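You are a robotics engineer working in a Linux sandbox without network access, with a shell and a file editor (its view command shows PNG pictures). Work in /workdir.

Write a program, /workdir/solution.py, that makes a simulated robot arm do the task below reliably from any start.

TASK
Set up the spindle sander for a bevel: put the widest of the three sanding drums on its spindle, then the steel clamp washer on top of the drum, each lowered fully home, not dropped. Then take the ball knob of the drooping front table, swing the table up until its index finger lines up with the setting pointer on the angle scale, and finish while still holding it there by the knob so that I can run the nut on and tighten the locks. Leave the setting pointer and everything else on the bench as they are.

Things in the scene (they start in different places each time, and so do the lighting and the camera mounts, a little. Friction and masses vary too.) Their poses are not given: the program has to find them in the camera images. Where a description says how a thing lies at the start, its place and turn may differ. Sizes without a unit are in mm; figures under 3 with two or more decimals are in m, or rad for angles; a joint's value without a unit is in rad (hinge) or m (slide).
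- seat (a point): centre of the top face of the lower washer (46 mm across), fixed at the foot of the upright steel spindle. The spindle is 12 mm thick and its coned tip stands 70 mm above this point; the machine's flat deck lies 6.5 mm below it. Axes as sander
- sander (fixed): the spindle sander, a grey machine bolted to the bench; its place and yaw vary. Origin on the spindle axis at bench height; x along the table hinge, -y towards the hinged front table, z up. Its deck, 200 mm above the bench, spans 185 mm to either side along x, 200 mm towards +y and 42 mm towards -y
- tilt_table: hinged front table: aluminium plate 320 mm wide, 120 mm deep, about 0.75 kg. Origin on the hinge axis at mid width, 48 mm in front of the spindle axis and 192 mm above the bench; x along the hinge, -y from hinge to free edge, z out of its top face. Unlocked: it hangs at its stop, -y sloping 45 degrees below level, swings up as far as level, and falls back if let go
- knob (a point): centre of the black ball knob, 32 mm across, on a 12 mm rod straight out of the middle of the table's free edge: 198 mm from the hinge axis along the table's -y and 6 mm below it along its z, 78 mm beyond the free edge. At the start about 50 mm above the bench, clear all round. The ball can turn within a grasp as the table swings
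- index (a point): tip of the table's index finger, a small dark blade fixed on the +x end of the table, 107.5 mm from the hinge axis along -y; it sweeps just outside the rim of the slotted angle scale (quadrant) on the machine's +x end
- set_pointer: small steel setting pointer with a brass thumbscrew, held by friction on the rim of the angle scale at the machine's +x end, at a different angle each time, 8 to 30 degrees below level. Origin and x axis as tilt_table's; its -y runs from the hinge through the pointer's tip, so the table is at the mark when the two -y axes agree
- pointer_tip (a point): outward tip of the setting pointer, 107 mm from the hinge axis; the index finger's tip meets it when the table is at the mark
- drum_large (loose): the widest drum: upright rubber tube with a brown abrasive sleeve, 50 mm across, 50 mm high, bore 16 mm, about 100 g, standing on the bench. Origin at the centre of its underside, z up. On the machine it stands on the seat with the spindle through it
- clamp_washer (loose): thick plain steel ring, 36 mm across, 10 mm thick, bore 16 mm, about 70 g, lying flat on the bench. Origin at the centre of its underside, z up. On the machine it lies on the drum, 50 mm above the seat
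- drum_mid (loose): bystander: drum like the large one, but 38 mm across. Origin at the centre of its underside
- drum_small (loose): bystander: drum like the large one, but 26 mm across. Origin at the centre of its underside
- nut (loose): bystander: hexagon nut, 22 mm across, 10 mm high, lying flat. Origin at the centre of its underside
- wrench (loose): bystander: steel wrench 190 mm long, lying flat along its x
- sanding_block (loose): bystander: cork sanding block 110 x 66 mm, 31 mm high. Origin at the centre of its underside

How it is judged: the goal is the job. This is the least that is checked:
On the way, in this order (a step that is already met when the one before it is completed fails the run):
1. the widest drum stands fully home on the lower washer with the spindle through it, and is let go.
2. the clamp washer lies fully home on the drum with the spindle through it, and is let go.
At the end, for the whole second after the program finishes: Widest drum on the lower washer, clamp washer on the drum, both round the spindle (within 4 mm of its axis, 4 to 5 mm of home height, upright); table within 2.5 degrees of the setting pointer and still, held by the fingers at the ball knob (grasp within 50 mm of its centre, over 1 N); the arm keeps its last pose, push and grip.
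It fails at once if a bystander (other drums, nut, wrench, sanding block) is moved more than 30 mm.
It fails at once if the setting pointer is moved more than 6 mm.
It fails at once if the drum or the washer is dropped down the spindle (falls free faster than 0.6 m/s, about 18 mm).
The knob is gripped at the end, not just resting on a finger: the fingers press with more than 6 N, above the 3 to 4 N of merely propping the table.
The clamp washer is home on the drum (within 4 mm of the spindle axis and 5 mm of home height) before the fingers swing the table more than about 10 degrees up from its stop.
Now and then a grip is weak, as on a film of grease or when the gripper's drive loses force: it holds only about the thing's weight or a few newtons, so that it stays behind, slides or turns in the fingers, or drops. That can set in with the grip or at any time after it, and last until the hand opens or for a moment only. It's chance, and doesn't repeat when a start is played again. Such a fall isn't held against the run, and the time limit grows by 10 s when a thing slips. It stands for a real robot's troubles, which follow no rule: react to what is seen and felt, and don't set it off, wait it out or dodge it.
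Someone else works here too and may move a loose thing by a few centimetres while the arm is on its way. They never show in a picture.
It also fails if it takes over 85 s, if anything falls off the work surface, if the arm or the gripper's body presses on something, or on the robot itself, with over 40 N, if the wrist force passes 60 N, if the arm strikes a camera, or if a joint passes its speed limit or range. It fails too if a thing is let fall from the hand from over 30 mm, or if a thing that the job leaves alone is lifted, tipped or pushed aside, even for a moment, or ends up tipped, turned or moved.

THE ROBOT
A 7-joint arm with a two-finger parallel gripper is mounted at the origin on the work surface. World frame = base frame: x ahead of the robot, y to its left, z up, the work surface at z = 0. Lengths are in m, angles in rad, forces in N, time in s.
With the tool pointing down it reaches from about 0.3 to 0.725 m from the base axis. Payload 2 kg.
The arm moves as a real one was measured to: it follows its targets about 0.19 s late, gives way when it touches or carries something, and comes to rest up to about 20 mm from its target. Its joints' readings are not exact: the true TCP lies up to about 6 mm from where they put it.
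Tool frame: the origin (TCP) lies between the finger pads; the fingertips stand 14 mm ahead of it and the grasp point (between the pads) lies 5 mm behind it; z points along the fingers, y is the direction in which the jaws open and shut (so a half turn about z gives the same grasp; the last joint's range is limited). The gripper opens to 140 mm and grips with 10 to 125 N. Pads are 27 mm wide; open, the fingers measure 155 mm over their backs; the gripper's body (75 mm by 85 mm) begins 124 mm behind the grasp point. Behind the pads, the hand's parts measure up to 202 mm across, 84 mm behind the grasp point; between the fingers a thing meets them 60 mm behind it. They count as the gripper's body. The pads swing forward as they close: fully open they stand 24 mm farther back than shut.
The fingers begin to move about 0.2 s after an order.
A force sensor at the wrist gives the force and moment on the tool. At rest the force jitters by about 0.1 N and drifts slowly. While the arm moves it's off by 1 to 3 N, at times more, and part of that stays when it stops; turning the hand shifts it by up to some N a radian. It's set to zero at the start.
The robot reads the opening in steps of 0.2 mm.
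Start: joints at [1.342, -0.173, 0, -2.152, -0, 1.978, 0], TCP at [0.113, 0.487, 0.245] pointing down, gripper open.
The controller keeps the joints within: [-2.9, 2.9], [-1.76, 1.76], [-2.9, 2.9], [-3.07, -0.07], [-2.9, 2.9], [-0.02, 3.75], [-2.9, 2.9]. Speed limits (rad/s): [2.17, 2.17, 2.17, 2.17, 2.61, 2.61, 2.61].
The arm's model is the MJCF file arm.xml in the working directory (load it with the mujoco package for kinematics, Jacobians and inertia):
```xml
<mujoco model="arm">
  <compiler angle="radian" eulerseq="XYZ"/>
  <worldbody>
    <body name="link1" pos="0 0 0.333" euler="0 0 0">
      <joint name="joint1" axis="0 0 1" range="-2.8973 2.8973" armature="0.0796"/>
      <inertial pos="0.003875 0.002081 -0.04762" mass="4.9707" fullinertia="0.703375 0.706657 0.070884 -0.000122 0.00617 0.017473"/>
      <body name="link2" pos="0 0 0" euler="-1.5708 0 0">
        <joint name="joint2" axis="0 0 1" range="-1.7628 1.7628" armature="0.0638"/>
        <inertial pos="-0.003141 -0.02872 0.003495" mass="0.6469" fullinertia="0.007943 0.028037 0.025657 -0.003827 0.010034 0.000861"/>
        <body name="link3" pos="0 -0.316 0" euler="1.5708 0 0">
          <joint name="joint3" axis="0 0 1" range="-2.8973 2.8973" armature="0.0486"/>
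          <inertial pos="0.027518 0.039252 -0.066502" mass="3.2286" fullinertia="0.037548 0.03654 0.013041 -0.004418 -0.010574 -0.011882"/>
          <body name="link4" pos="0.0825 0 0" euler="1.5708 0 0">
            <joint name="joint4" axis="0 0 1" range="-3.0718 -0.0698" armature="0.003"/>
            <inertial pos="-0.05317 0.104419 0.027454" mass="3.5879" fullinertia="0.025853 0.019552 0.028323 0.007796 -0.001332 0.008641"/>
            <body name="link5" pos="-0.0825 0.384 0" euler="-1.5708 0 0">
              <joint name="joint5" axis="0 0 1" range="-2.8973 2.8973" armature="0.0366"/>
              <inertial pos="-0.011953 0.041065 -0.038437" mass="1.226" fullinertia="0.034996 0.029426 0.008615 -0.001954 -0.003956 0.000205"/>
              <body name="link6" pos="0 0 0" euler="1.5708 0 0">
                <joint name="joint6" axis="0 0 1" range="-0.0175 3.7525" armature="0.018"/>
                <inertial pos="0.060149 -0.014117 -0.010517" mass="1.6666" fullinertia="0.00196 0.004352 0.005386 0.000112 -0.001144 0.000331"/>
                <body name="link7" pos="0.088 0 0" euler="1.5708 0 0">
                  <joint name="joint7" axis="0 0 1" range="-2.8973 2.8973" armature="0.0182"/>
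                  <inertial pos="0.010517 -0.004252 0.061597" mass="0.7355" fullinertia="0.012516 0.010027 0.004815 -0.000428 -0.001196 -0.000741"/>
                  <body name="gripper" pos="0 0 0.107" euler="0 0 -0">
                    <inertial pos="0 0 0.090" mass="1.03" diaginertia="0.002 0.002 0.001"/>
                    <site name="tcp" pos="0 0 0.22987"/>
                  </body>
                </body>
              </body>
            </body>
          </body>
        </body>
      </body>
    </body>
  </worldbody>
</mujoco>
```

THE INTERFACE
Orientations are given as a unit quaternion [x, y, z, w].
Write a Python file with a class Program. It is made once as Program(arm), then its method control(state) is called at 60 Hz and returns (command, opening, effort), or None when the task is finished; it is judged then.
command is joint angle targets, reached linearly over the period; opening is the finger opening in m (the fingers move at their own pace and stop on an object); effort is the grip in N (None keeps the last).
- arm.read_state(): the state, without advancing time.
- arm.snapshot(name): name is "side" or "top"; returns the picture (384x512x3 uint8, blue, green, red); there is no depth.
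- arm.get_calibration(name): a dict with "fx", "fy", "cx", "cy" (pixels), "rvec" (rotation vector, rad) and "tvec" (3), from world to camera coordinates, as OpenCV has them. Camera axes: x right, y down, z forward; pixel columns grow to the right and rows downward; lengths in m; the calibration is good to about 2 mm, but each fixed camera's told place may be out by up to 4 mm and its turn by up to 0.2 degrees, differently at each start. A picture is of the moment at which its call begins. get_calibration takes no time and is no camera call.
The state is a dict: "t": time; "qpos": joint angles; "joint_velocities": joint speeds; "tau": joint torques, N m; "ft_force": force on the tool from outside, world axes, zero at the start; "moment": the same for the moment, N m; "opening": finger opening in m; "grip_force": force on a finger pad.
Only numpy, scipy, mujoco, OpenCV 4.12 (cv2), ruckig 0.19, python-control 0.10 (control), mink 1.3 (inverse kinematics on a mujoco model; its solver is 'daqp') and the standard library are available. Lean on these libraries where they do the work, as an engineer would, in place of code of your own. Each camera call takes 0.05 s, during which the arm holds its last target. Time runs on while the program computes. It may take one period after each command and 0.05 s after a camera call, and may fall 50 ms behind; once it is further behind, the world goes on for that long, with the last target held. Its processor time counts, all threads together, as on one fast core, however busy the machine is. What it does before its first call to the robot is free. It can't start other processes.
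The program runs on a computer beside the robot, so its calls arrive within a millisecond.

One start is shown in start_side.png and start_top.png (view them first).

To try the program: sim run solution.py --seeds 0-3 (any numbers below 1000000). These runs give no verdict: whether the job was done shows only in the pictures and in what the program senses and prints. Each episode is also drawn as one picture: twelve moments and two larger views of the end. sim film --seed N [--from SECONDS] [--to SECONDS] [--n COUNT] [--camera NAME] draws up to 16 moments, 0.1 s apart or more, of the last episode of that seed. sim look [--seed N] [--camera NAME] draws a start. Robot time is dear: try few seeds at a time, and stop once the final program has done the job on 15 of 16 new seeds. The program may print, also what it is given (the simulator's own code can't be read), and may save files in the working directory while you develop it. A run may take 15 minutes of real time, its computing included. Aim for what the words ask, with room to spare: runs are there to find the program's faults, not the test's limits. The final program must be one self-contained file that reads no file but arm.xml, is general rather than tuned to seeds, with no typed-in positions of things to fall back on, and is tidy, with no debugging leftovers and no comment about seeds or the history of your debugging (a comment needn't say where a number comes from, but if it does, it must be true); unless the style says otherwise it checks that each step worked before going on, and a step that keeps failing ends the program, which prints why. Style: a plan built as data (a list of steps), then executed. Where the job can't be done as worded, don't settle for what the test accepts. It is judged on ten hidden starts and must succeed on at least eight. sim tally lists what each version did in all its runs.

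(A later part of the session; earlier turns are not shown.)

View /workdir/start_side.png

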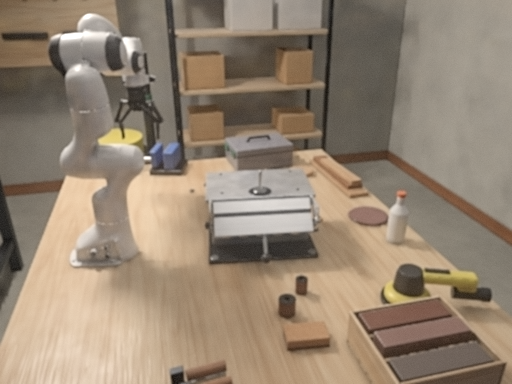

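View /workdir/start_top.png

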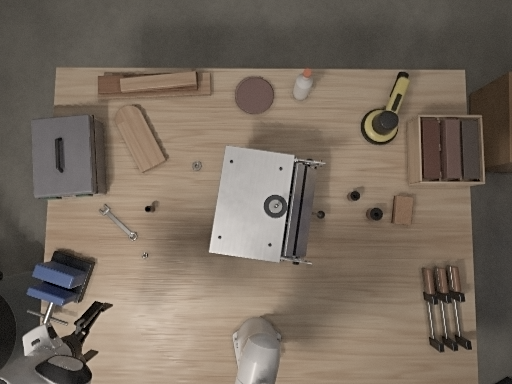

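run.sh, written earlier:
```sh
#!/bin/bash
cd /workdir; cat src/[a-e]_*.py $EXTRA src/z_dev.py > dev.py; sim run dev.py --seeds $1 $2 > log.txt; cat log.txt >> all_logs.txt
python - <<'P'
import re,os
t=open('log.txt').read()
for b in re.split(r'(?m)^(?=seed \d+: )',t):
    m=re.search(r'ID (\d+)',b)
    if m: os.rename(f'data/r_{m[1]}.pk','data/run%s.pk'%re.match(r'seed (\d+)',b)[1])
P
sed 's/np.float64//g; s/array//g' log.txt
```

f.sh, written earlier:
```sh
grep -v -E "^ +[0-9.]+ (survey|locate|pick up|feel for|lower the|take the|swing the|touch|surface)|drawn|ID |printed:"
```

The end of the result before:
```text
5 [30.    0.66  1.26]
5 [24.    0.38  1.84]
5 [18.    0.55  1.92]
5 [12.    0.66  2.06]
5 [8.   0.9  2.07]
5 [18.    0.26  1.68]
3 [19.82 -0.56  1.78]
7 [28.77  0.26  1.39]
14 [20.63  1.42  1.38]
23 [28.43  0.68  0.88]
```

```bash
cd /workdir; python - <<'E'
s=open('src/a_head.py').read()
s=s.replace("the dark slot along it\n","the dark slot along it\nLIP_Y, LIP_Z = -0.120, 0.0055           # where the table's front face begins, below a bevel\n");open('src/a_head.py','w').write(s)
s=open('src/c_pointer.py').read();a=s.index('def table_angle')
s=s[:a]+'''def table_angle(camera, image, at_stop, sander, guess):
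    """The table's angle, from its slot and its free edge at the end that the hand does not hide."""
    xs, angles = np.linspace(-0.145, -0.07, 24), np.linspace(-0.1, STOP_ANGLE + 0.1, 40)

    def row(y, z, angle):
        return camera.project(sander.on_table([xs.mean(), y, z], angle))[1]

    def slot_row(picture, angle):
        return row(np.median(slot_places(camera, picture, sander, xs, angle)), TABLE_FACE, angle)

    # The front face mirrors the bench, so it is browner than the top face.
    ys = LIP_Y + spread(0.024, 0.0005)
    points = sander.on_table(grid(xs, ys, [LIP_Z]), guess).reshape(len(xs), -1, 3)
    blue, _, red = camera.sample(image, points, cv2.INTER_CUBIC).mean(0).T
    browning = -gaussian_filter1d(red - blue * red[-8:].sum() / blue[-8:].sum(), 2, order=1)
    lip_row = row(ys[20 + browning[20:-20].argmax()], LIP_Z, guess)
    shift = slot_row(at_stop, STOP_ANGLE) - row(SLOT_Y, TABLE_FACE, STOP_ANGLE)
    readings = ((slot_row(image, guess), SLOT_Y, TABLE_FACE), (lip_row, LIP_Y, LIP_Z))
    return np.mean([np.interp(seen - shift, [row(y, z, a) for a in angles], angles) for seen, y, z in readings])


'''
open('src/c_pointer.py','w').write(s)

s=open('src/b_vision.py').read()
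s=s.replace('''    """One look from above: the loose things on the bench, or on the deck."""''','''    """One look from above: the loose things on the bench or, given a picture of it empty, on the deck."""''')
s=s.replace('''arm_solids, level=0.0):
        self.camera, self.sander, self.level = camera, sander, level
        self.light = lightness(image)
''','''arm_solids, empty_deck=None):
        level = 0.0 if empty_deck is None else DECK_Z
        self.camera, self.sander, self.level = camera, sander, level
        self.light = lightness(image) - (lightness(empty_deck) if level else 0)
''')
a=s.index('    def find_drums');b=s.index('    def rate_washer')
s=s[:a]+'''    def find_drums(self):
        """The things that look like standing drums, the likeliest first: (rating, radius, foot)."""
        found = []
        for start in self.candidates(-self.light, DRUM.height, (0, 0.017), (0.03, 0.04), 8):
            fits = [(*self.best_fit(start, lambda c: self.rate_drum(c, r)), r) for r in DRUM_RADII]
            best = max(fit[0] for fit in fits)
            if best > 0.39:
                # A short arc of rim also fits a narrower drum, so the widest good fit is taken.
                found.append(next((rating, r, foot) for rating, foot, r in fits if rating > 0.87 * best))
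        return sorted(found, key=lambda drum: -drum[0])

'''+s[b:]
s=s.replace('''            return self.drums.get(DRUM.radius)
        starts = self.candidates(self.grey, WASHER.height, (0.008, 0.018), (0.022, 0.032), 14)
''','''            return next((foot for _, radius, foot in self.drums if radius == DRUM.radius), None)
        feature = abs(self.light - cv2.blur(self.light, (15, 15))) if self.level else self.grey
        starts = self.candidates(feature, WASHER.height, (0.008, 0.018), (0.022, 0.032), 4 if self.level else 14)
''').replace('''            on_drum = any(np.linalg.norm(foot - other) < r + 0.01 for r, other in self.drums.items())
''','''            on_drum = any(np.linalg.norm(foot - other) < r + 0.01 and (r == DRUM.radius or sure > 0.55)
                          for sure, r, other in self.drums)
''')
a=s.index('        known = [(r, DRUM');b=s.index('        outlines =')
s=s[:a]+'''        drums = [(r, DRUM.height, f) for _, r, f in self.drums[:4] if np.linalg.norm(f - foot) > part.radius + 0.008]
        known = drums + [(part.radius, part.height, foot)]
'''+s[b:]
s=s.replace('''        for radius, _, other in known:
            if part is None or np.linalg.norm(other - foot) > 0.01:
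                taken |= np.linalg.norm(self.points - other, axis=2) < radius + 0.003
''','''        for radius, _, other in drums:
            taken |= np.linalg.norm(self.points - other, axis=2) < radius + 0.003
        if self.level:
            taken |= np.linalg.norm(self.sander.local(self.points)[..., :2], axis=2) < DRUM.radius
''')
open('src/b_vision.py','w').write(s)

s=open('src/d_robot.py').read()
a=s.index('def within_reach');b=s.index('def pad_setback')
s=s[:a]+'''def within_reach(pose):
    """The pose, drawn in along x if the arm could only get there with a nearly straight elbow."""
    wrist = pose[:3] - 0.351 * hand_axes(*pose[3:])[:, 2]
    radius = 0.088 + np.sqrt(0.675 ** 2 - (wrist[2] - 0.333) ** 2)
    excess = wrist[0] - np.sqrt(max(radius ** 2 - wrist[1] ** 2, 0))
    return pose - [max(excess, 0), 0, 0, 0, 0]


def at_height(pose, z):
    return np.r_[pose[:2], z, pose[3:]]


'''+s[b:]
open('src/d_robot.py','w').write(s)

s=open('src/e_job.py').read()
s=s.replace('''        x, y, z = self.robot.pose[:3]
        if z < ABOVE_THINGS:
            yield from self.robot.move_to([x, y, LOOK_Z], pace, blend=LOOK_Z - ABOVE_THINGS, bump=bump)
        if z < height - 0.03:
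            yield from self.robot.move_to(within_reach(x, y, height), pace, blend=0.04, bump=bump)
''','''        start = self.robot.pose
        if start[2] < ABOVE_THINGS:
            yield from self.robot.move(at_height(start, LOOK_Z), pace, blend=LOOK_Z - ABOVE_THINGS, bump=bump)
        if start[2] < height - 0.015:
            yield from self.robot.move(within_reach(at_height(start, height)), pace,
                                       blend=min(0.04, (height - start[2]) / 4), bump=bump)
''').replace("np.r_[within_reach(*pose[:2], height), pose[3:]]","within_reach(at_height(pose, height))").replace("np.r_[within_reach(*pose[:2], TRAVEL_Z), pose[3:]]","within_reach(at_height(pose, TRAVEL_Z))").replace("np.r_[within_reach(*point), pose[3:]]","within_reach(np.r_[point, pose[3:]])")
s=s.replace('''        return any(self.note(part, TopView(self.top, image, self.sander, solids, level)) for level in (0.0, DECK_Z))
''','''        return (self.note(part, TopView(self.top, image, self.sander, solids)) or part in self.lifted
                and self.note(part, TopView(self.top, image, self.sander, solids, self.first_picture)))
''').replace("if part in self.tried and not","if part in self.lifted and not").replace("        self.tried.add(part)\n","")
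s=s.replace("self.tried, self.mounted = set(), set()     # parts that have been to the spindle; that are home","self.lifted, self.mounted = set(), set()    # parts that have been picked up; that are home")
s=s.replace("        self.sander = self.view = None\n","        self.sander = self.view = self.first_picture = None\n").replace("        self.sander = find_sander(self.top, top)\n","        self.sander, self.first_picture = find_sander(self.top, top), top\n")
s=s.replace('''        pose[:2] += 0.5 * self.correction[:2]
        yield from self.approach(np.r_[pose[:2], level + ABOVE_THINGS, pose[3:]])
''','''        pose[:2] += self.correction[:2]
        above = at_height(pose, level + ABOVE_THINGS)
        if above[0] - within_reach(above)[0] > 0.025:
            raise StepFailed("it is out of reach")
        yield from self.approach(above)
''').replace('''        self.held, self.hang = part, robot.tip[2] - surface
''','''        self.held, self.hang, self.along_pads = part, robot.tip[2] - surface, hand_axes(pose[3], 0)[:, 0]
        self.lifted.add(part)
''').replace('''        self.knob_offset = None         # fingertips''','''        self.along_pads = None          # direction in which that grasp could not centre it
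        self.touches = []               # (direction, offset) pairs from which the correction is solved
        self.spindle_aside = 0.0        # the spindle's x in the sander's frame, as the arm feels it
        self.knob_offset = None         # fingertips''')
a=s.index('    def feel_spindle');b=s.index('    def lower')
s=s[:a]+'''    def feel_spindle(self, part):
        """Touch the spindle with the part's side, which tells just where it is to the part."""
        robot, sander = self.robot, self.sander
        aside, behind = sander.axes[:, 0], sander.axes[:, 1]
        reach = part.radius + SPINDLE_RADIUS
        centre = sander.world([self.spindle_aside, self.correction @ behind,
                               part.touch_z + self.hang + self.correction[2]])
        start = centre + (reach + 0.018) * behind
        above = TIP_Z + self.hang + self.correction[2] + 0.015
        yield from self.travel(np.r_[start[:2], above, sander.yaw + np.pi / 2, robot.pose[4]], CARRY, above)
        yield from robot.move_to(start, NEAR, bump=7)

        def touch(side):
            yield from robot.settle(0.002, 0.3)
            robot.zero_force()
            contact = yield from robot.probe(centre + (reach - 0.023) * side, FEEL, 0.9)
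            if contact is None:
                raise StepFailed(f"the {part.name} did not meet the spindle")
            log("touch", sander.local(contact) * 1000, robot.force())
            return contact

        first = yield from touch(behind)
        centre = centre + behind * ((first - centre) @ behind - reach)
        if part is DRUM:
            # The jaws centre the washer just as they centre the drum, so once will do for both.
            wide = reach + 0.014
            yield from robot.move_to(centre + wide * behind, NEAR, blend=0.008)
            yield from robot.move_to(centre + wide * (behind - aside) * 0.85, NEAR, blend=0.012, bump=7)
            yield from robot.move_to(centre - wide * aside, NEAR, bump=7)
            second = yield from touch(-aside)
            chord = (second - first) * [1, 1, 0]
            inward = np.cross(UP, chord) / np.linalg.norm(chord)
            middle = (first + second) / 2 + inward * np.sqrt(max(reach ** 2 - chord @ chord / 4, 0))
            centre = np.r_[middle[:2], centre[2]]
            self.spindle_aside = sander.local(centre)[0]
            self.touches.append((aside, self.spindle_aside))
        # The same camera error that misplaces the spindle also put the part off centre along the pads.
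        self.touches.append((behind - self.along_pads, sander.local(centre)[1] - self.along_pads @ self.correction))
        rows, offsets = (np.array(column) for column in zip(*self.touches))
        self.correction[:2] = np.linalg.solve(rows.T @ rows + 0.4 * np.eye(3), rows.T @ offsets)[:2]
        log("centre", sander.local(centre) * 1000, self.correction * 1000)
        clear = robot.pose[:3] + 0.2 * (robot.tip - centre) * [1, 1, 0]
        yield from robot.move_to(clear, NEAR, blend=0.003)
        yield from robot.move_to(np.r_[clear[:2], above], NEAR, blend=0.006)
        yield from robot.move_to(np.r_[centre[:2], above], NEAR, bump=7)

'''+s[b:]
a=s.index('    def swing');b=s.index('    def recover')
s=s[:a]+'''    def swing(self):
        """Swing the table to the mark, then check by camera and by feel that it is held there."""
        robot = self.robot
        yield from self.turn_table(self.mark - SAG)
        seen = table_angle(self.side, self.picture("side", 4), self.at_stop, self.sander, self.mark)
        log("swing", np.degrees([self.mark, self.felt_angle(), seen]), robot.force(8), robot.state["grip_force"])
        yield from robot.wait(0.05)
        if abs(self.felt_angle() - self.mark) > np.radians(1):
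            raise StepFailed("the hand stopped short")
        # The same reading after a fresh grip is the camera's error, not a slip.
        error, before, self.seen_error = seen - self.mark, self.seen_error, seen - self.mark
        if min(abs(error), 3 * abs(error - before)) > np.radians(1.4):
            raise StepFailed(f"the table is {np.degrees(error):.1f} degrees off; the knob may have slid")

'''+s[b:]
s=s.replace("        self.seen = {}  ","        self.seen_error = 0.0           # how far off the mark the camera last saw the held table\n        self.seen = {}  ").replace("SWING_SPEED = 0.4\n","SWING_SPEED = 0.4\nSAG = np.radians(0.5)   # the arm gives this much under the table's weight\n")
s=s.replace("pose = np.r_[knob + self.correction - 0.022 * UP,","pose = np.r_[knob + self.correction - 0.022 * UP,")
open('src/e_job.py','w').write(s)
E
python e1.py | grep miss
cat > x2.py <<'E'

_tick=Robot.tick;INJ=dict(done=set())
def tick(self):
    job=INJ.get('job');k=int(abs(job.top.shift[0])*1e8)%1000 if job else 0
    if job and self.held_width and job.knob_offset is None and job.held not in INJ['done']:
        p=job.sander.local(self.tip)
        if COND(job.held,p): INJ['done'].add(job.held);INJ['n']=25;log('INJECT',p)
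    for c in _tick(self):
        if INJ.get('n',0)>0: INJ['n']-=1;c=(c[0],.056 if job.held is DRUM else .042,c[2]) if INJ['n']>16 else c
        yield c
Robot.tick=tick
_i=Job.__init__
def init(s,*a): _i(s,*a);INJ['job']=s
Job.__init__=init
COND=lambda part,p: p[2]>.25 and (abs(p[1])<.25 if part is DRUM else abs(p[1])<.06 and p[2]<.275)
E
sed -i 's/if abs(openings/if abs(openings/' src/d_robot.py; sed -i 's/|touch|surface)/|touch|surface|grasp|gripped|share|second)/' f.sh; EXTRA=x2.py ./run.sh 4,8,12 | sh f.sh
```

```text
seed 4: ran (18.52 s, 0.88 s of it while the program computed)
  peaks (forces smoothed over 0.04 s; joint_speed as a share of its limit): {'wrist_N': 9.43, 'joint_speed': 0.69}
    4.6 moved [ 0.  -0.5  0. ]
    10.3 INJECT [-0.038 -0.246  0.317]
    10.5 s: could not feel for the spindle with the drum: the grip has gone weak.
    10.7 s: could not locate the drum: it slipped out of the fingers.
    13.4 s: could not locate the drum: the drum is no longer where it was seen.
    15.8 s: could not locate the drum: the drum is not to be seen on the bench or the deck.
    17.0 s: could not locate the drum: the drum is not to be seen on the bench or the deck.
    Giving up: that step keeps failing.
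seed 8: ran (46.45 s, 1.73 s of it while the program computed)
  peaks (forces smoothed over 0.04 s; joint_speed as a share of its limit): {'wrist_N': 7.42, 'joint_speed': 0.69}; upsets: ['drum_large was moved 16 mm at 3.5 s']
    4.0 moved [ 9. 14.  0.]
    9.7 INJECT [0.034 0.249 0.319]
    9.9 s: could not feel for the spindle with the drum: the grip has gone weak.
    10.1 s: could not locate the drum: it slipped out of the fingers.
    23.5 centre [  3.34   -1.879 283.07 ] [2.602 0.114 0.   ]
    27.2 seat [ 3.595 -1.736  1.941] [-2.107  0.611  6.989]
    30.5 moved [-1.  0.  0.]
    37.2 INJECT [0.    0.042 0.275]
    37.4 s: could not feel for the spindle with the washer: the grip has gone weak.
    37.6 s: could not locate the washer: it slipped out of the fingers.
    41.1 s: could not locate the washer: the washer is no longer where it was seen.
    43.5 s: could not locate the washer: the washer is not to be seen on the bench or the deck.
    44.7 s: could not locate the washer: the washer is not to be seen on the bench or the deck.
    Giving up: that step keeps failing.
seed 12: ran (17.18 s, 0.78 s of it while the program computed)
  peaks (forces smoothed over 0.04 s; joint_speed as a share of its limit): {'wrist_N': 10.71, 'joint_speed': 0.78}
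    3.8 moved [0. 1. 0.]
    9.3 INJECT [-0.124  0.246  0.317]
    9.5 s: could not feel for the spindle with the drum: the grip has gone weak.
    9.7 s: could not locate the drum: it slipped out of the fingers.
    12.2 s: could not locate the drum: the drum is no longer where it was seen.
    14.5 s: could not locate the drum: the drum is not to be seen on the bench or the deck.
    15.7 s: could not locate the drum: the drum is not to be seen on the bench or the deck.
    Giving up: that step keeps failing.
3 run
```

```bash
cd /workdir; cat > s3.py <<'E'
from lib import *
A=[]
for k in sys.argv[1:]:
    L=run(k);P=[p for p in L['pics'] if p[1]=='top']
    A.append(np.hstack([cv2.resize(p[2].astype('f4')[80:330,70:450]*1.2,None,fx=2.2,fy=2.2,interpolation=cv2.INTER_CUBIC).clip(0,255).astype('u1') for p in (P[0],P[-1])]))
cv2.imwrite('pics/a.png',np.vstack(A))
E
python s3.py 4 8 12
```

View /workdir/pics/a.png

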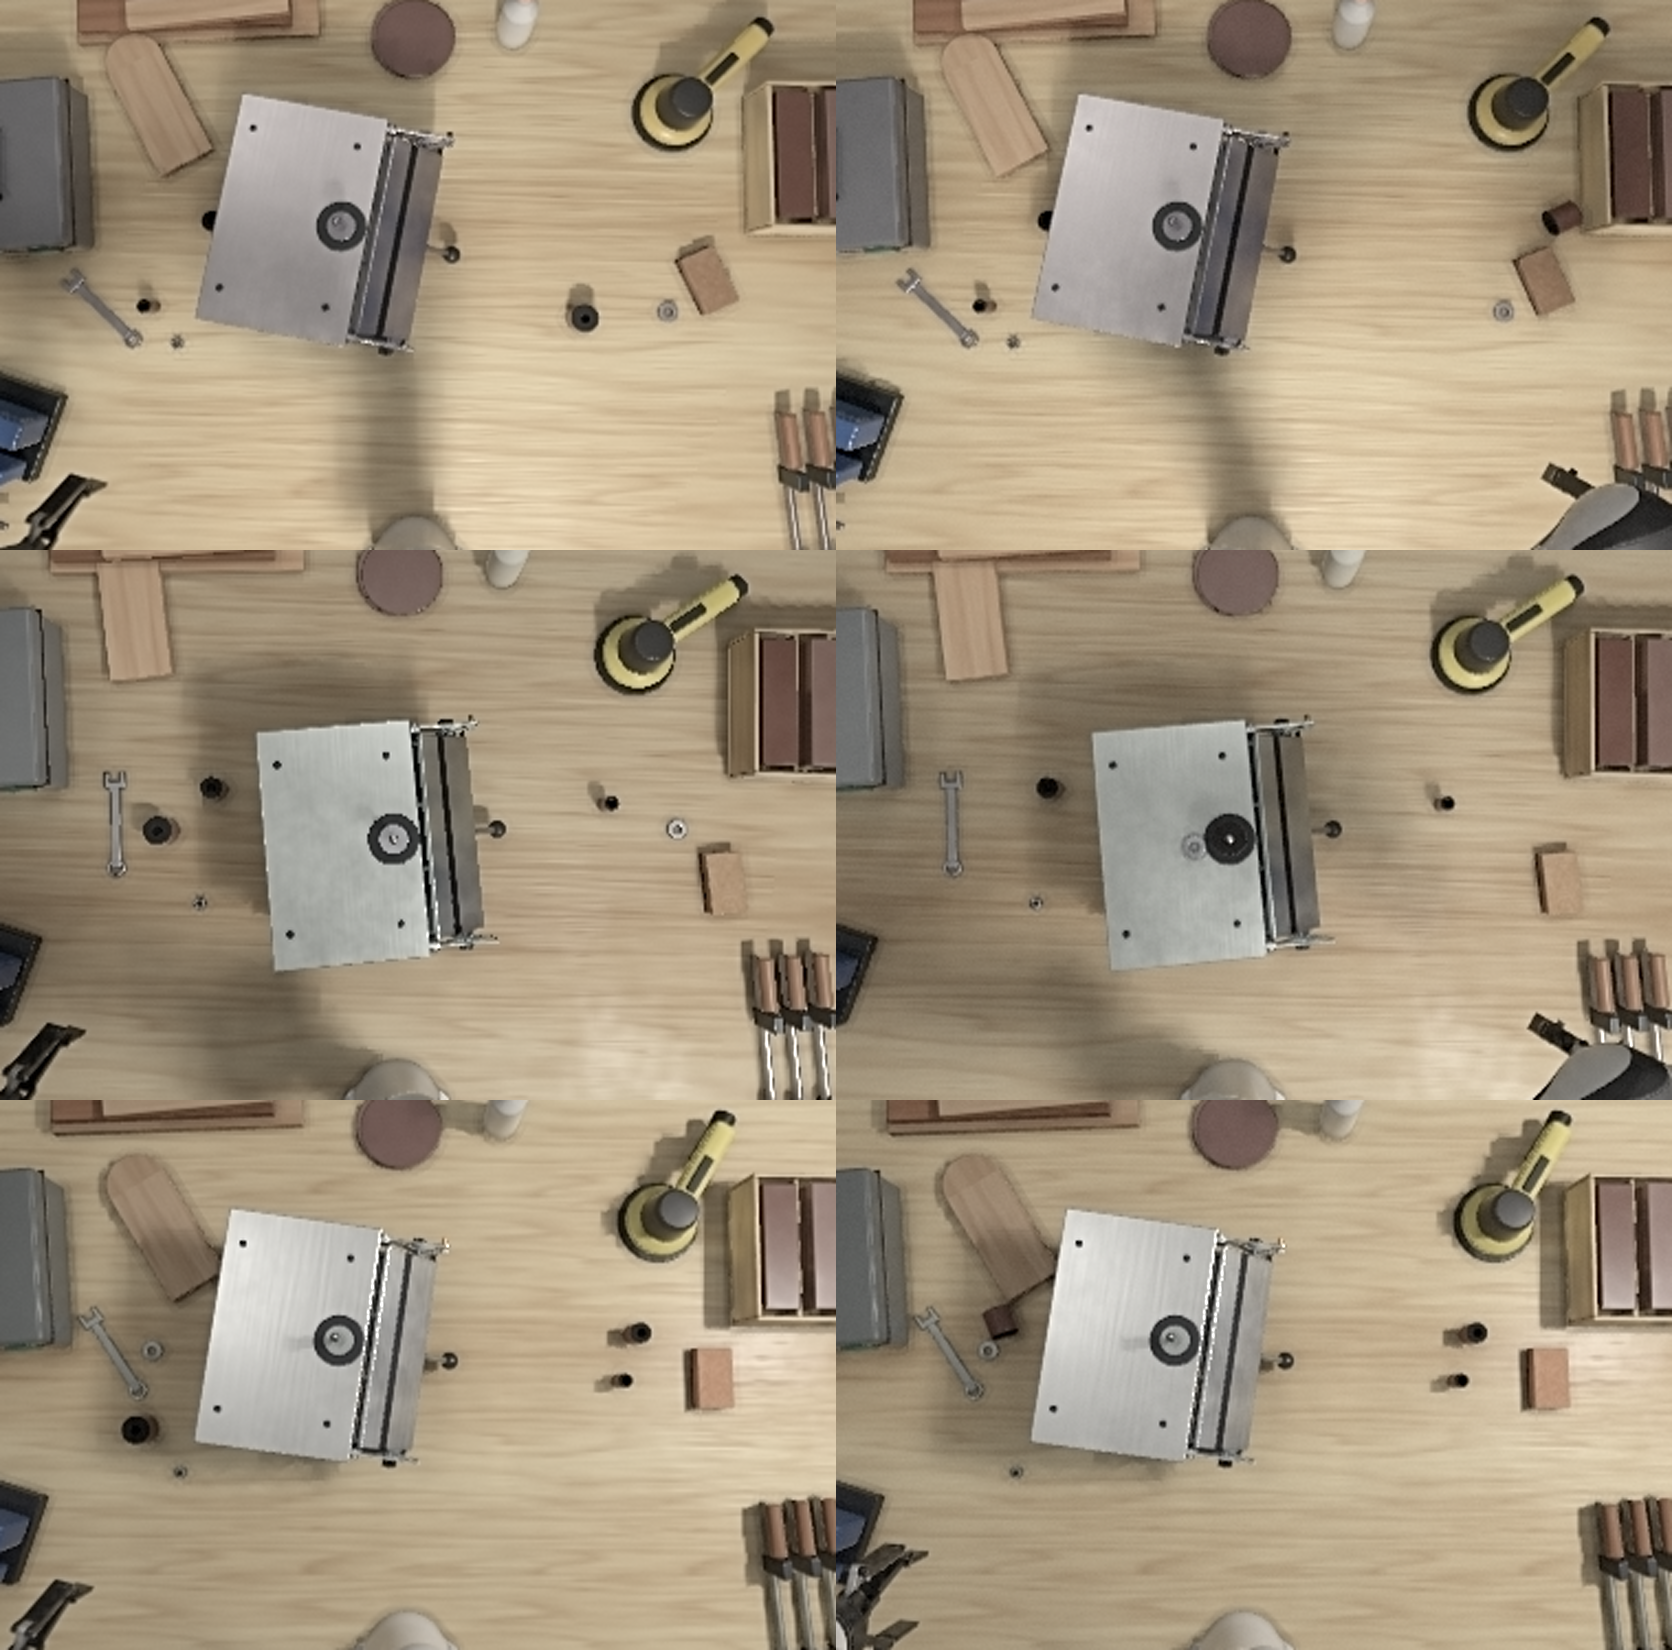

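```bash
cd /workdir; cp data/run4.pk data/runL4.pk; cp data/run12.pk data/runL12.pk; cp data/run8.pk data/runW8.pk; python - <<'E'
s=open('src/b_vision.py').read()
a=s.index('    def has_handle')
s=s[:a]+'''    def rate_washer_on_deck(self, centres):
        """Steel on aluminium shows only by its thin rim and its bore, against the plain deck beyond."""
        out, top = compass(24), centres + WASHER.height * UP
        rings = [top + r * out for r in (0.005, 0.008, 0.012, 0.016, 0.0185, 0.021, 0.026, 0.03)]
        light = np.array([self.camera.sample(self.light, ring) for ring in rings])
        bore, rim, beyond = np.ptp(light[:3], axis=0), np.ptp(light[2:6], axis=0), np.ptp(light[6:], axis=0)
        return self.round_vote(np.tanh(rim / 0.1) + 0.5 * np.tanh(bore / 0.15) - np.tanh(beyond / 0.1), rings[-1])

'''+s[a:]
s=s.replace("edges + (edges if self.level else steel) - dark","edges + steel - dark")
s=s.replace('''        fits = sorted((self.best_fit(start, self.rate_washer) for start in starts), key=lambda fit: -fit[0])
''','''        rate = self.rate_washer_on_deck if self.level else self.rate_washer
        fits = sorted((self.best_fit(start, rate) for start in starts), key=lambda fit: -fit[0])
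''').replace("        free = self.sander.clearance(start + 0.02 * UP) > 0.018\n        return score.max() * free, start","        free = self.level > 0 or self.sander.clearance(start + 0.02 * UP) > 0.018\n        return score.max() * free, start")
open('src/b_vision.py','w').write(s)
E
cat > e8.py <<'E'
from lib import *
for k in sys.argv[1:]:
    L=run(k);s=Sander(*L['job']['sander']);cam=Camera(L['cal']['top'],.988);P=[p for p in L['pics'] if p[1]=='top']
    for p in P[1:]:
        v=TopView(cam,p[2].astype('f4'),s,p[4],P[0][2].astype('f4'))
        st=v.candidates(abs(v.light - cv2.blur(v.light, (15, 15))),.01,(0.008, 0.018), (0.022, 0.032),4)
        r,f=max((v.best_fit(x,v.rate_washer_on_deck) for x in st),key=lambda a:a[0]);print(k,round(p[0]),round(r,2),s.local(f),v.find(WASHER) is not None,[(round(float(a),2),b) for a,b,c in v.drums])
E
python e8.py W8 23 14 3; ./run.sh 100-107 | sh f.sh
```

```text
W8 4 0.62 [-0.081 -0.053  0.2  ] True []
W8 13 0.63 [-0.081 -0.053  0.2  ] True [(0.94, 0.025)]
W8 31 0.73 [-0.074 -0.052  0.2  ] True []
W8 41 0.71 [-0.074 -0.052  0.2  ] True []
W8 43 0.66 [-0.149 -0.052  0.2  ] True []
W8 45 0.69 [-0.074 -0.051  0.2  ] True []
23 5 0.38 [-0.122 -0.055  0.2  ] False []
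23 18 0.65 [0.007 0.129 0.2  ] False [(0.92, 0.025)]
23 20 0.7 [0.006 0.134 0.2  ] False [(0.9, 0.025)]
23 36 0.82 [-0.03  -0.005  0.2  ] True []
23 49 0.8 [-0.03  -0.005  0.2  ] True []
14 5 0.44 [-0.067 -0.054  0.2  ] False []
14 24 0.55 [-0.029  0.001  0.2  ] True []
14 36 0.71 [-0.008  0.027  0.2  ] True []
3 5 0.63 [-0.135 -0.052  0.2  ] True []
3 22 0.52 [-0.052 -0.055  0.2  ] True []
3 35 0.37 [-0.196  0.03   0.2  ] False []
seed 100: ran (42.27 s, 0.8 s of it while the program computed)
  peaks (forces smoothed over 0.04 s; joint_speed as a share of its limit): {'wrist_N': 9.73, 'joint_speed': 0.71}
    4.9 moved [ 0.  -0.5  0. ]
    15.8 centre [  4.731  -2.607 283.398] [ 3.249 -0.221  0.   ]
    19.5 seat [ 4.853 -2.333  1.263] [-2.182  0.29   6.548]
    23.0 moved [0. 0. 0.]
    31.2 centre [  4.731   1.235 265.591] [3.138 0.074 1.263]
    33.5 seat [ 4.238  1.127 -0.57 ] [-1.851 -0.281  6.23 ]
    The pointer is 22.8 degrees below level (confidence 0.99).
    38.1 knob 0.028413 62.22726613283157 [-1.946  0.759  3.436] [-1.645  0.164  0.619]
    40.5 swing [22.839 22.564 23.006] [-0.176 -0.198 -5.196] 61.24427631497383
    Drum and washer are home; holding the table at the mark.
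seed 101: ran (47.13 s, 1.12 s of it while the program computed)
  peaks (forces smoothed over 0.04 s; joint_speed as a share of its limit): {'wrist_N': 11.6, 'joint_speed': 0.61}
    3.9 moved [0.  0.5 0. ]
    14.7 centre [  3.192  -4.679 283.067] [ 3.106 -1.737  0.   ]
    18.4 seat [ 3.228 -4.438  1.769] [-1.973  0.99   7.113]
    21.4 moved [ 0.  -0.5  0. ]
    25.1 s: could not pick up the washer: the grip has gone weak.
    28.5 moved [ 1.5 -3.5  0. ]
    36.6 centre [  3.192  -4.807 266.073] [ 3.407 -3.893  1.769]
    38.8 seat [ 3.054 -4.961 -1.106] [-2.018  0.349  6.464]
    The pointer is 29.5 degrees below level (confidence 1.00).
    43.4 knob 0.028182000000000002 62.45398610830307 [-2.598  1.021  4.241] [-2.049  0.363  0.509]
    45.5 swing [29.545 29.347 29.259] [ 0.334  0.035 -5.288] 61.44244059920311
    Drum and washer are home; holding the table at the mark.
seed 102: ran (43.11 s, 0.72 s of it while the program computed)
  peaks (forces smoothed over 0.04 s; joint_speed as a share of its limit): {'wrist_N': 10.16, 'joint_speed': 0.72}; upsets: ['drum_large was moved 26 mm at 4.7 s']
    5.3 moved [-24.    8.5   0. ]
    17.2 centre [ -0.167 -11.858 283.284] [ 0.441 -5.427  0.   ]
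    21.0 seat [ -0.078 -11.45    1.045] [-2.308  1.062  7.041]
    23.9 moved [0. 0. 0.]
    31.8 centre [ -0.167  -3.069 265.446] [-0.436 -5.304  1.045]
    34.1 seat [-0.136 -3.282 -0.622] [-2.005  0.053  6.048]
    The pointer is 19.5 degrees below level (confidence 1.00).
    38.6 knob 0.028413 60.356464236974716 [-1.413  0.554  2.692] [-0.714 -0.278  0.619]
    41.4 swing [19.489 19.227 20.349] [-1.033 -0.359 -4.612] 59.49704870581627
    Drum and washer are home; holding the table at the mark.
seed 103: ran (30.83 s, 1.18 s of it while the program computed)
  peaks (forces smoothed over 0.04 s; joint_speed as a share of its limit): {'wrist_N': 13.59, 'joint_speed': 0.79}; upsets: ['drum_large was moved 18 mm at 3.4 s']
    4.0 moved [  0.5 -18.    0. ]
    13.9 centre [  3.526   0.632 283.048] [2.491 0.366 0.   ]
    17.6 seat [3.869 0.584 1.49 ] [-2.109  0.007  6.022]
    20.8 s: could not locate the washer: the washer is no longer where it was seen.
    22.8 s: could not locate the washer: the hand bumped into something.
    26.6 s: could not locate the washer: the washer is no longer where it was seen.
    29.3 s: could not locate the washer: the washer is not to be seen on the bench or the deck.
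    Giving up: that step keeps failing.
seed 104: ran (42.13 s, 0.84 s of it while the program computed)
  peaks (forces smoothed over 0.04 s; joint_speed as a share of its limit): {'wrist_N': 8.23, 'joint_speed': 0.71}
    4.9 moved [0. 0. 0.]
    15.9 centre [  5.229  -8.287 283.329] [ 4.842 -2.834  0.   ]
    19.6 seat [ 5.572 -8.137  1.338] [-2.242  0.74   6.722]
    22.9 moved [-1.5 -1.5  0. ]
    30.6 centre [  5.229   0.324 265.897] [ 5.173 -2.526  1.338]
    32.8 seat [ 5.148  0.285 -0.582] [-1.954  0.361  6.18 ]
    The pointer is 13.4 degrees below level (confidence 1.00).
    37.4 knob 0.028413 59.90892916917801 [-1.499  0.607  3.184] [-0.374 -0.185  0.636]
    40.5 swing [13.399 13.128 13.899] [-0.726 -0.412 -4.665] 59.01757791638374
    Drum and washer are home; holding the table at the mark.
seed 105: ran (39.8 s, 0.63 s of it while the program computed)
  peaks (forces smoothed over 0.04 s; joint_speed as a share of its limit): {'wrist_N': 9.47, 'joint_speed': 0.78}; upsets: ['drum_large was moved 29 mm at 3.2 s']
    3.6 moved [23.  19.5  0. ]
    13.6 centre [ -2.527  -0.562 283.156] [-1.825 -0.037  0.   ]
    17.4 seat [-2.477 -0.338  1.517] [-1.953  0.075  6.639]
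    20.6 moved [0.5 1.  0. ]
    29.0 centre [ -2.527  -6.325 266.   ] [-0.199 -3.864  1.517]
    31.2 seat [-3.188 -6.449 -0.653] [-1.807  0.056  6.53 ]
    The pointer is 9.2 degrees below level (confidence 1.00).
    35.8 knob 0.028413 62.510231137275696 [-2.226 -0.459  2.728] [-3.038 -0.064  0.507]
    38.2 swing [9.226 8.908 9.591] [ 0.266 -0.92  -5.315] 61.43982991576195
    Drum and washer are home; holding the table at the mark.
seed 106: ran (50.36 s, 0.72 s of it while the program computed)
  peaks (forces smoothed over 0.04 s; joint_speed as a share of its limit): {'wrist_N': 10.53, 'joint_speed': 0.6}
    3.5 moved [-0.5 -0.5  0. ]
    14.4 centre [  2.325  -5.517 283.19 ] [ 2.926 -1.053  0.   ]
    18.1 seat [ 2.525 -5.255  1.588] [-2.018  1.35   6.603]
    21.1 moved [0.  0.5 0. ]
    28.9 centre [  2.325  -2.779 265.895] [ 3.248 -2.146  1.588]
    31.1 seat [ 1.852 -2.883 -0.751] [-2.177 -0.047  6.166]
    The pointer is 10.1 degrees below level (confidence 1.00).
    35.6 knob 0.028413 62.57920950651169 [-3.322  0.696  4.753] [-1.433 -0.015  0.643]
    38.9 swing [10.135  9.837  8.707] [-0.726 -0.581 -5.261] 61.23668521642685
    39.1 s: could not swing the table to the mark: the table is -1.4 degrees off; the knob may have slid.
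    45.4 knob 0.028413 61.807971596717834 [-2.678  0.689  4.176] [-1.416  0.095  0.677]
    48.6 swing [10.135  9.823  8.704] [-0.565 -0.708 -5.644] 60.586145371198654
    Drum and washer are home; holding the table at the mark.
seed 107: ran (41.41 s, 0.68 s of it while the program computed)
  peaks (forces smoothed over 0.04 s; joint_speed as a share of its limit): {'wrist_N': 8.73, 'joint_speed': 0.71}
    5.2 moved [0. 0. 0.]
    16.2 centre [  2.921   1.309 283.247] [1.731 1.674 0.   ]
    19.9 seat [3.18  1.73  1.385] [-2.015  0.333  6.106]
    22.8 moved [0.5 0.5 0. ]
    30.7 centre [  2.921  -0.6   265.707] [2.38  1.676 1.385]
    32.9 seat [ 2.574 -0.88  -0.899] [-2.044 -0.022  6.701]
    The pointer is 9.4 degrees below level (confidence 1.00).
    37.5 knob 0.028413 60.47373980283737 [-0.484  0.031  1.838] [ 0.794 -0.242  0.739]
    39.9 swing [9.446 9.171 9.498] [ 0.703 -0.734 -4.781] 59.64719071984291
    Drum and washer are home; holding the table at the mark.
8 run
```

```bash
cd /workdir; python - <<'E'
s=open('src/b_vision.py').read()
s=s.replace('''        free = self.level > 0 or self.sander.clearance(start + 0.02 * UP) > 0.018
        return score.max() * free, start
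''','''        return score.max() * self.has_room(start), start

    def has_room(self, foot):
        """Whether a thing could stand here: on the deck off the spindle, or on the bench off the machine."""
        if not self.level:
            return self.sander.clearance(foot + 0.02 * UP) > 0.018
        x, y, _ = self.sander.local(foot)
        return abs(x) < DECK_HALF - 0.01 and DECK_FRONT + 0.01 < y < DECK_BACK - 0.01 and np.hypot(x, y) > 0.04
''').replace("throat = sander.world(0.042 * compass(24) + DECK_Z * UP)","throat = sander.world(np.vstack([0.042 * compass(24) + DECK_Z * UP, 0.028 * compass(24) + TIP_Z * UP]))")
s=s.replace("hidden = 1 - camera.cover(image.shape, [sander.deck()]) + camera.cover(image.shape, [throat])","hidden = 1 - cv2.erode(camera.cover(image.shape, [sander.deck()]), None)\n            hidden |= camera.cover(image.shape, [throat])")
open('src/b_vision.py','w').write(s)
E
python e8.py W8 23 14 3 100 101 102 103 104 105 106 107| awk '$3>0.3'; python show.py 103 99 19; grep -A32 "^seed 103" log.txt | grep -E "grasp|could"
```

View /workdir/pics/a.png

```text
W8 4 0.5 [0.132 0.169 0.2  ] False []
W8 13 0.78 [0.126 0.165 0.2  ] True [(0.94, 0.025)]
W8 31 0.49 [0.132 0.169 0.2  ] False []
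W8 41 0.99 [-0.006  0.057  0.2  ] True []
W8 43 1.07 [-0.007  0.056  0.2  ] True []
W8 45 1.08 [-0.007  0.056  0.2  ] True []
23 18 0.65 [0.007 0.129 0.2  ] False [(0.92, 0.025)]
23 20 0.7 [0.006 0.134 0.2  ] False [(0.9, 0.025)]
23 36 0.62 [-0.044  0.031  0.2  ] True []
23 49 0.62 [-0.046  0.027  0.2  ] True []
14 36 0.48 [-0.041  0.01   0.2  ] False []
3 35 0.32 [-0.038 -0.02   0.2  ] False []
102 24 0.36 [-0.02   0.054  0.2  ] False []
104 23 0.54 [0.012 0.048 0.2  ] True []
105 4 0.41 [-0.133  0.167  0.2  ] False []
105 21 0.67 [-0.048 -0.017  0.2  ] True []
105 34 0.43 [-0.133  0.17   0.2  ] False []
    0.1 grasp (np.float64(-0.050503447166446946), array([0.522, 0.403, 0.   , 1.529, 0.   ]), 0.086, array([0.047, 0.057, 0.018]))
    4.0 grasp (np.float64(-0.051071026594809464), array([0.522, 0.385, 0.   , 1.716, 0.   ]), 0.086, array([0.074, 0.05 , 0.018]))
    18.5 grasp (np.float64(-0.05047437009504948), array([0.475, 0.485, 0.   , 1.667, 0.   ]), 0.072, array([0.046, 0.151, 0.018]))
    20.8 s: could not locate the washer: the washer is no longer where it was seen.
    22.8 s: could not locate the washer: the hand bumped into something.
    24.2 grasp (np.float64(-0.05004128573709705), array([0.474, 0.485, 0.   , 1.667, 0.   ]), 0.072, array([0.06 , 0.151, 0.018]))
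    26.6 s: could not locate the washer: the washer is no longer where it was seen.
    29.3 s: could not locate the washer: the washer is not to be seen on the bench or the deck.
```

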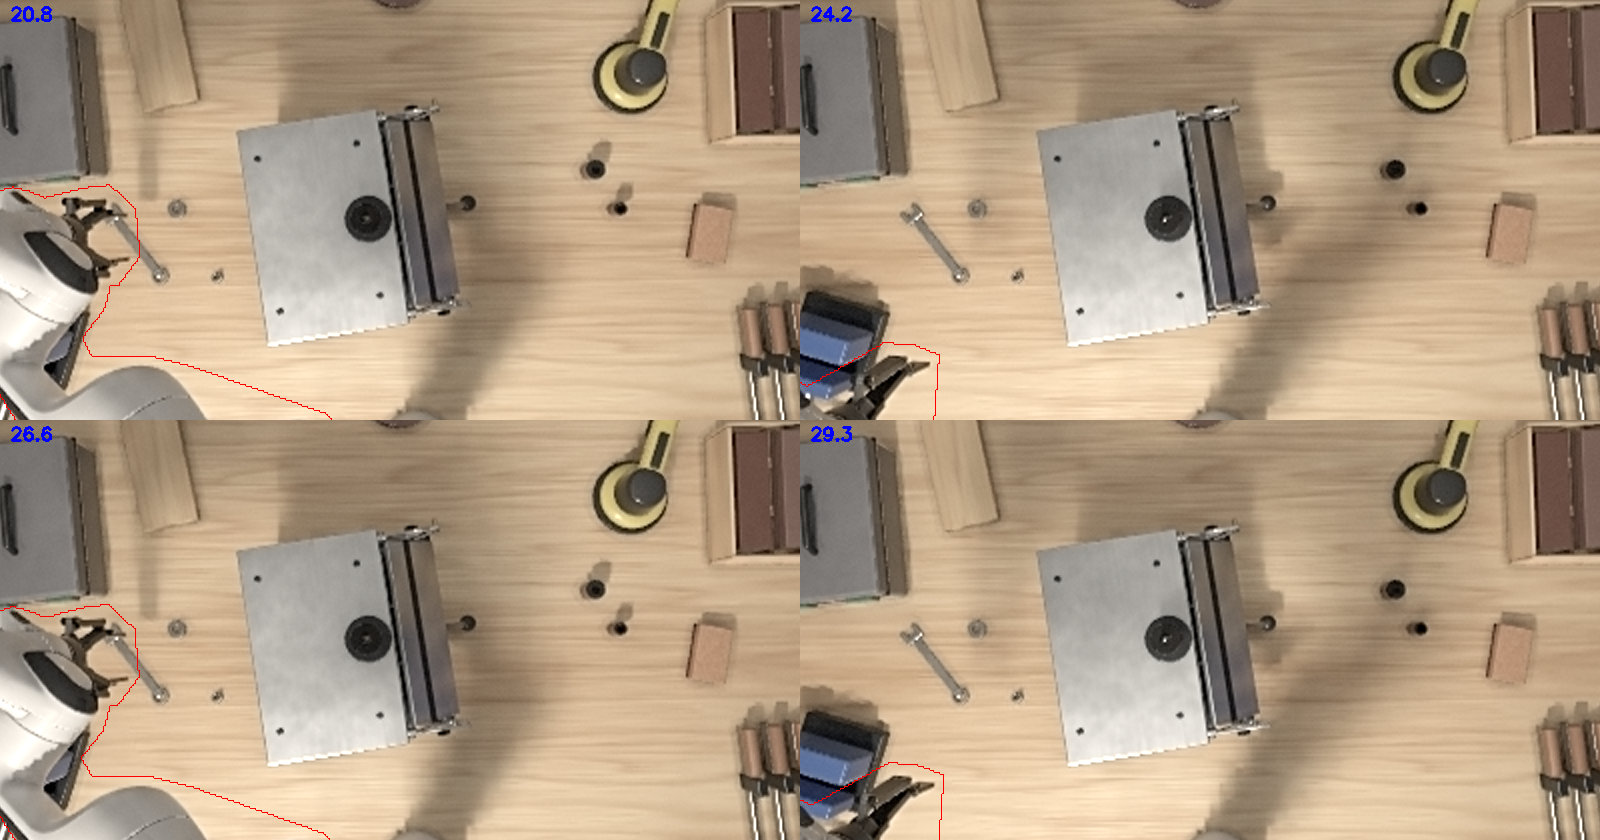

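```bash
cd /workdir; python - <<'E'
s=open('src/b_vision.py').read()
s=s.replace("- face - 0.35) / 0.2, 0, 1.5)","- face - 0.48) / 0.2, 0, 1.5)")
a=s.index('        for rating, foot in fits:\n            on_drum');b=s.index('    def clutter')
s=s[:a]+'''        # A dark washer may pass for a drum, but for a poorer one than the real drum of that size.
        drums = {r: foot for sure, r, foot in reversed(self.drums) if sure > 0.55 or r == DRUM.radius}
        for rating, foot in fits:
            on_drum = any(np.linalg.norm(foot - other) < r + 0.01 for r, other in drums.items())
            if rating > (0.7 if self.level else 0.42) and not on_drum and not self.has_handle(foot):
                return foot
        return None

'''+s[b:]
open('src/b_vision.py','w').write(s)
s=open('src/e_job.py').read()
s=s.replace('''                if self.sander.clearance(point + outline).min() < 0.02:
''','''                far_out = abs(point[1]) > max(0.48, abs(pose[1]))       # where tall things stand
                if far_out or self.sander.clearance(point + outline).min() < 0.02:
''')
open('src/e_job.py','w').write(s)
E
cat > e9.py <<'E'
from lib import *
import os
def items():
    S=pickle.load(open('data/S.pk','rb'))
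    for k in S:
        d=pickle.load(open(f'data/g{k}.pkl','rb'));yield f'g{k}',Camera(d['top_cal'],.988),np.mean(d['top'][:2],0).astype('f4'),Sander(*S[k]),[]
    for f in sorted(glob.glob('data/run[1-9]??.pk')):
        L=pickle.load(open(f,'rb'));tw=[t for t,m in L['msgs'] if m[0]=='pick up the washer'];tw=tw[0] if tw else 99
        for p in L['pics']:
            if p[1]=='top' and (p[0]<1 or 18<p[0]<=tw): yield f[8:11]+'@%d'%p[0],Camera(L['cal']['top'],.988),p[2].astype('f4'),Sander(*L['job']['sander']),p[4]
R=[]
for n,cam,im,s,so in items():
    v=TopView(cam,im,s,so);w=v.find(WASHER)
    if w is None: print(n,'NO WASHER');continue
    fits=[v.best_fit(x,v.rate_washer) for x in v.candidates(v.grey,.01,(0.008, 0.018), (0.022, 0.032),14)]
    oth=[(r,min([np.linalg.norm(f-d[2]) for d in v.drums]+[1])) for r,f in fits if np.linalg.norm(f-w)>.02 and not v.has_handle(f)]
    R.append((n,v.best_fit(w,v.rate_washer)[0],max([r for r,d in oth if d>.035]+[0]),max([r for r,d in oth if d<=.035]+[0]),max([d[0] for d in v.drums if np.linalg.norm(d[2]-w)<.03]+[0]),max([d[0] for d in v.drums if d[1]==.025]+[9*(n[0]!='g' and n[-2:]!='@0')]),sum(d[1]==.025 for d in v.drums)))
for i,t,sg in((1,'washer lowest',1),(2,'other highest',-1),(3,'drum-as-washer',-1),(4,'washer-as-drum',-1),(5,'large lowest',1),(6,'n large',-1)): print(t,[(r[0],round(float(r[i]),2)) for r in sorted(R,key=lambda r:sg*r[i])[:6]])
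E
python e9.py; python pl.py 103 20.8 24
```

View /workdir/pics/b.png

```text
103@20 NO WASHER
103@26 NO WASHER
103@29 NO WASHER
washer lowest [('103@24', 0.65), ('g35', 0.67), ('103@0', 0.68), ('104@22', 0.69), ('g10', 0.71), ('g5', 0.72)]
other highest [('104@22', 0.62), ('102@23', 0.49), ('102@0', 0.49), ('g33', 0.47), ('105@20', 0.44), ('106@0', 0.43)]
drum-as-washer [('g27', 1.33), ('g47', 1.32), ('g46', 1.31), ('g33', 1.31), ('g2', 1.31), ('g52', 1.31)]
washer-as-drum [('104@22', 0.49), ('g45', 0.46), ('g4', 0.43), ('103@24', 0.41), ('105@0', 0.4), ('105@20', 0.4)]
large lowest [('g20', 0.43), ('102@0', 0.56), ('g15', 0.57), ('g52', 0.59), ('g10', 0.6), ('g25', 0.62)]
n large [('g0', 1.0), ('g1', 1.0), ('g2', 1.0), ('g3', 1.0), ('g4', 1.0), ('g5', 1.0)]
```

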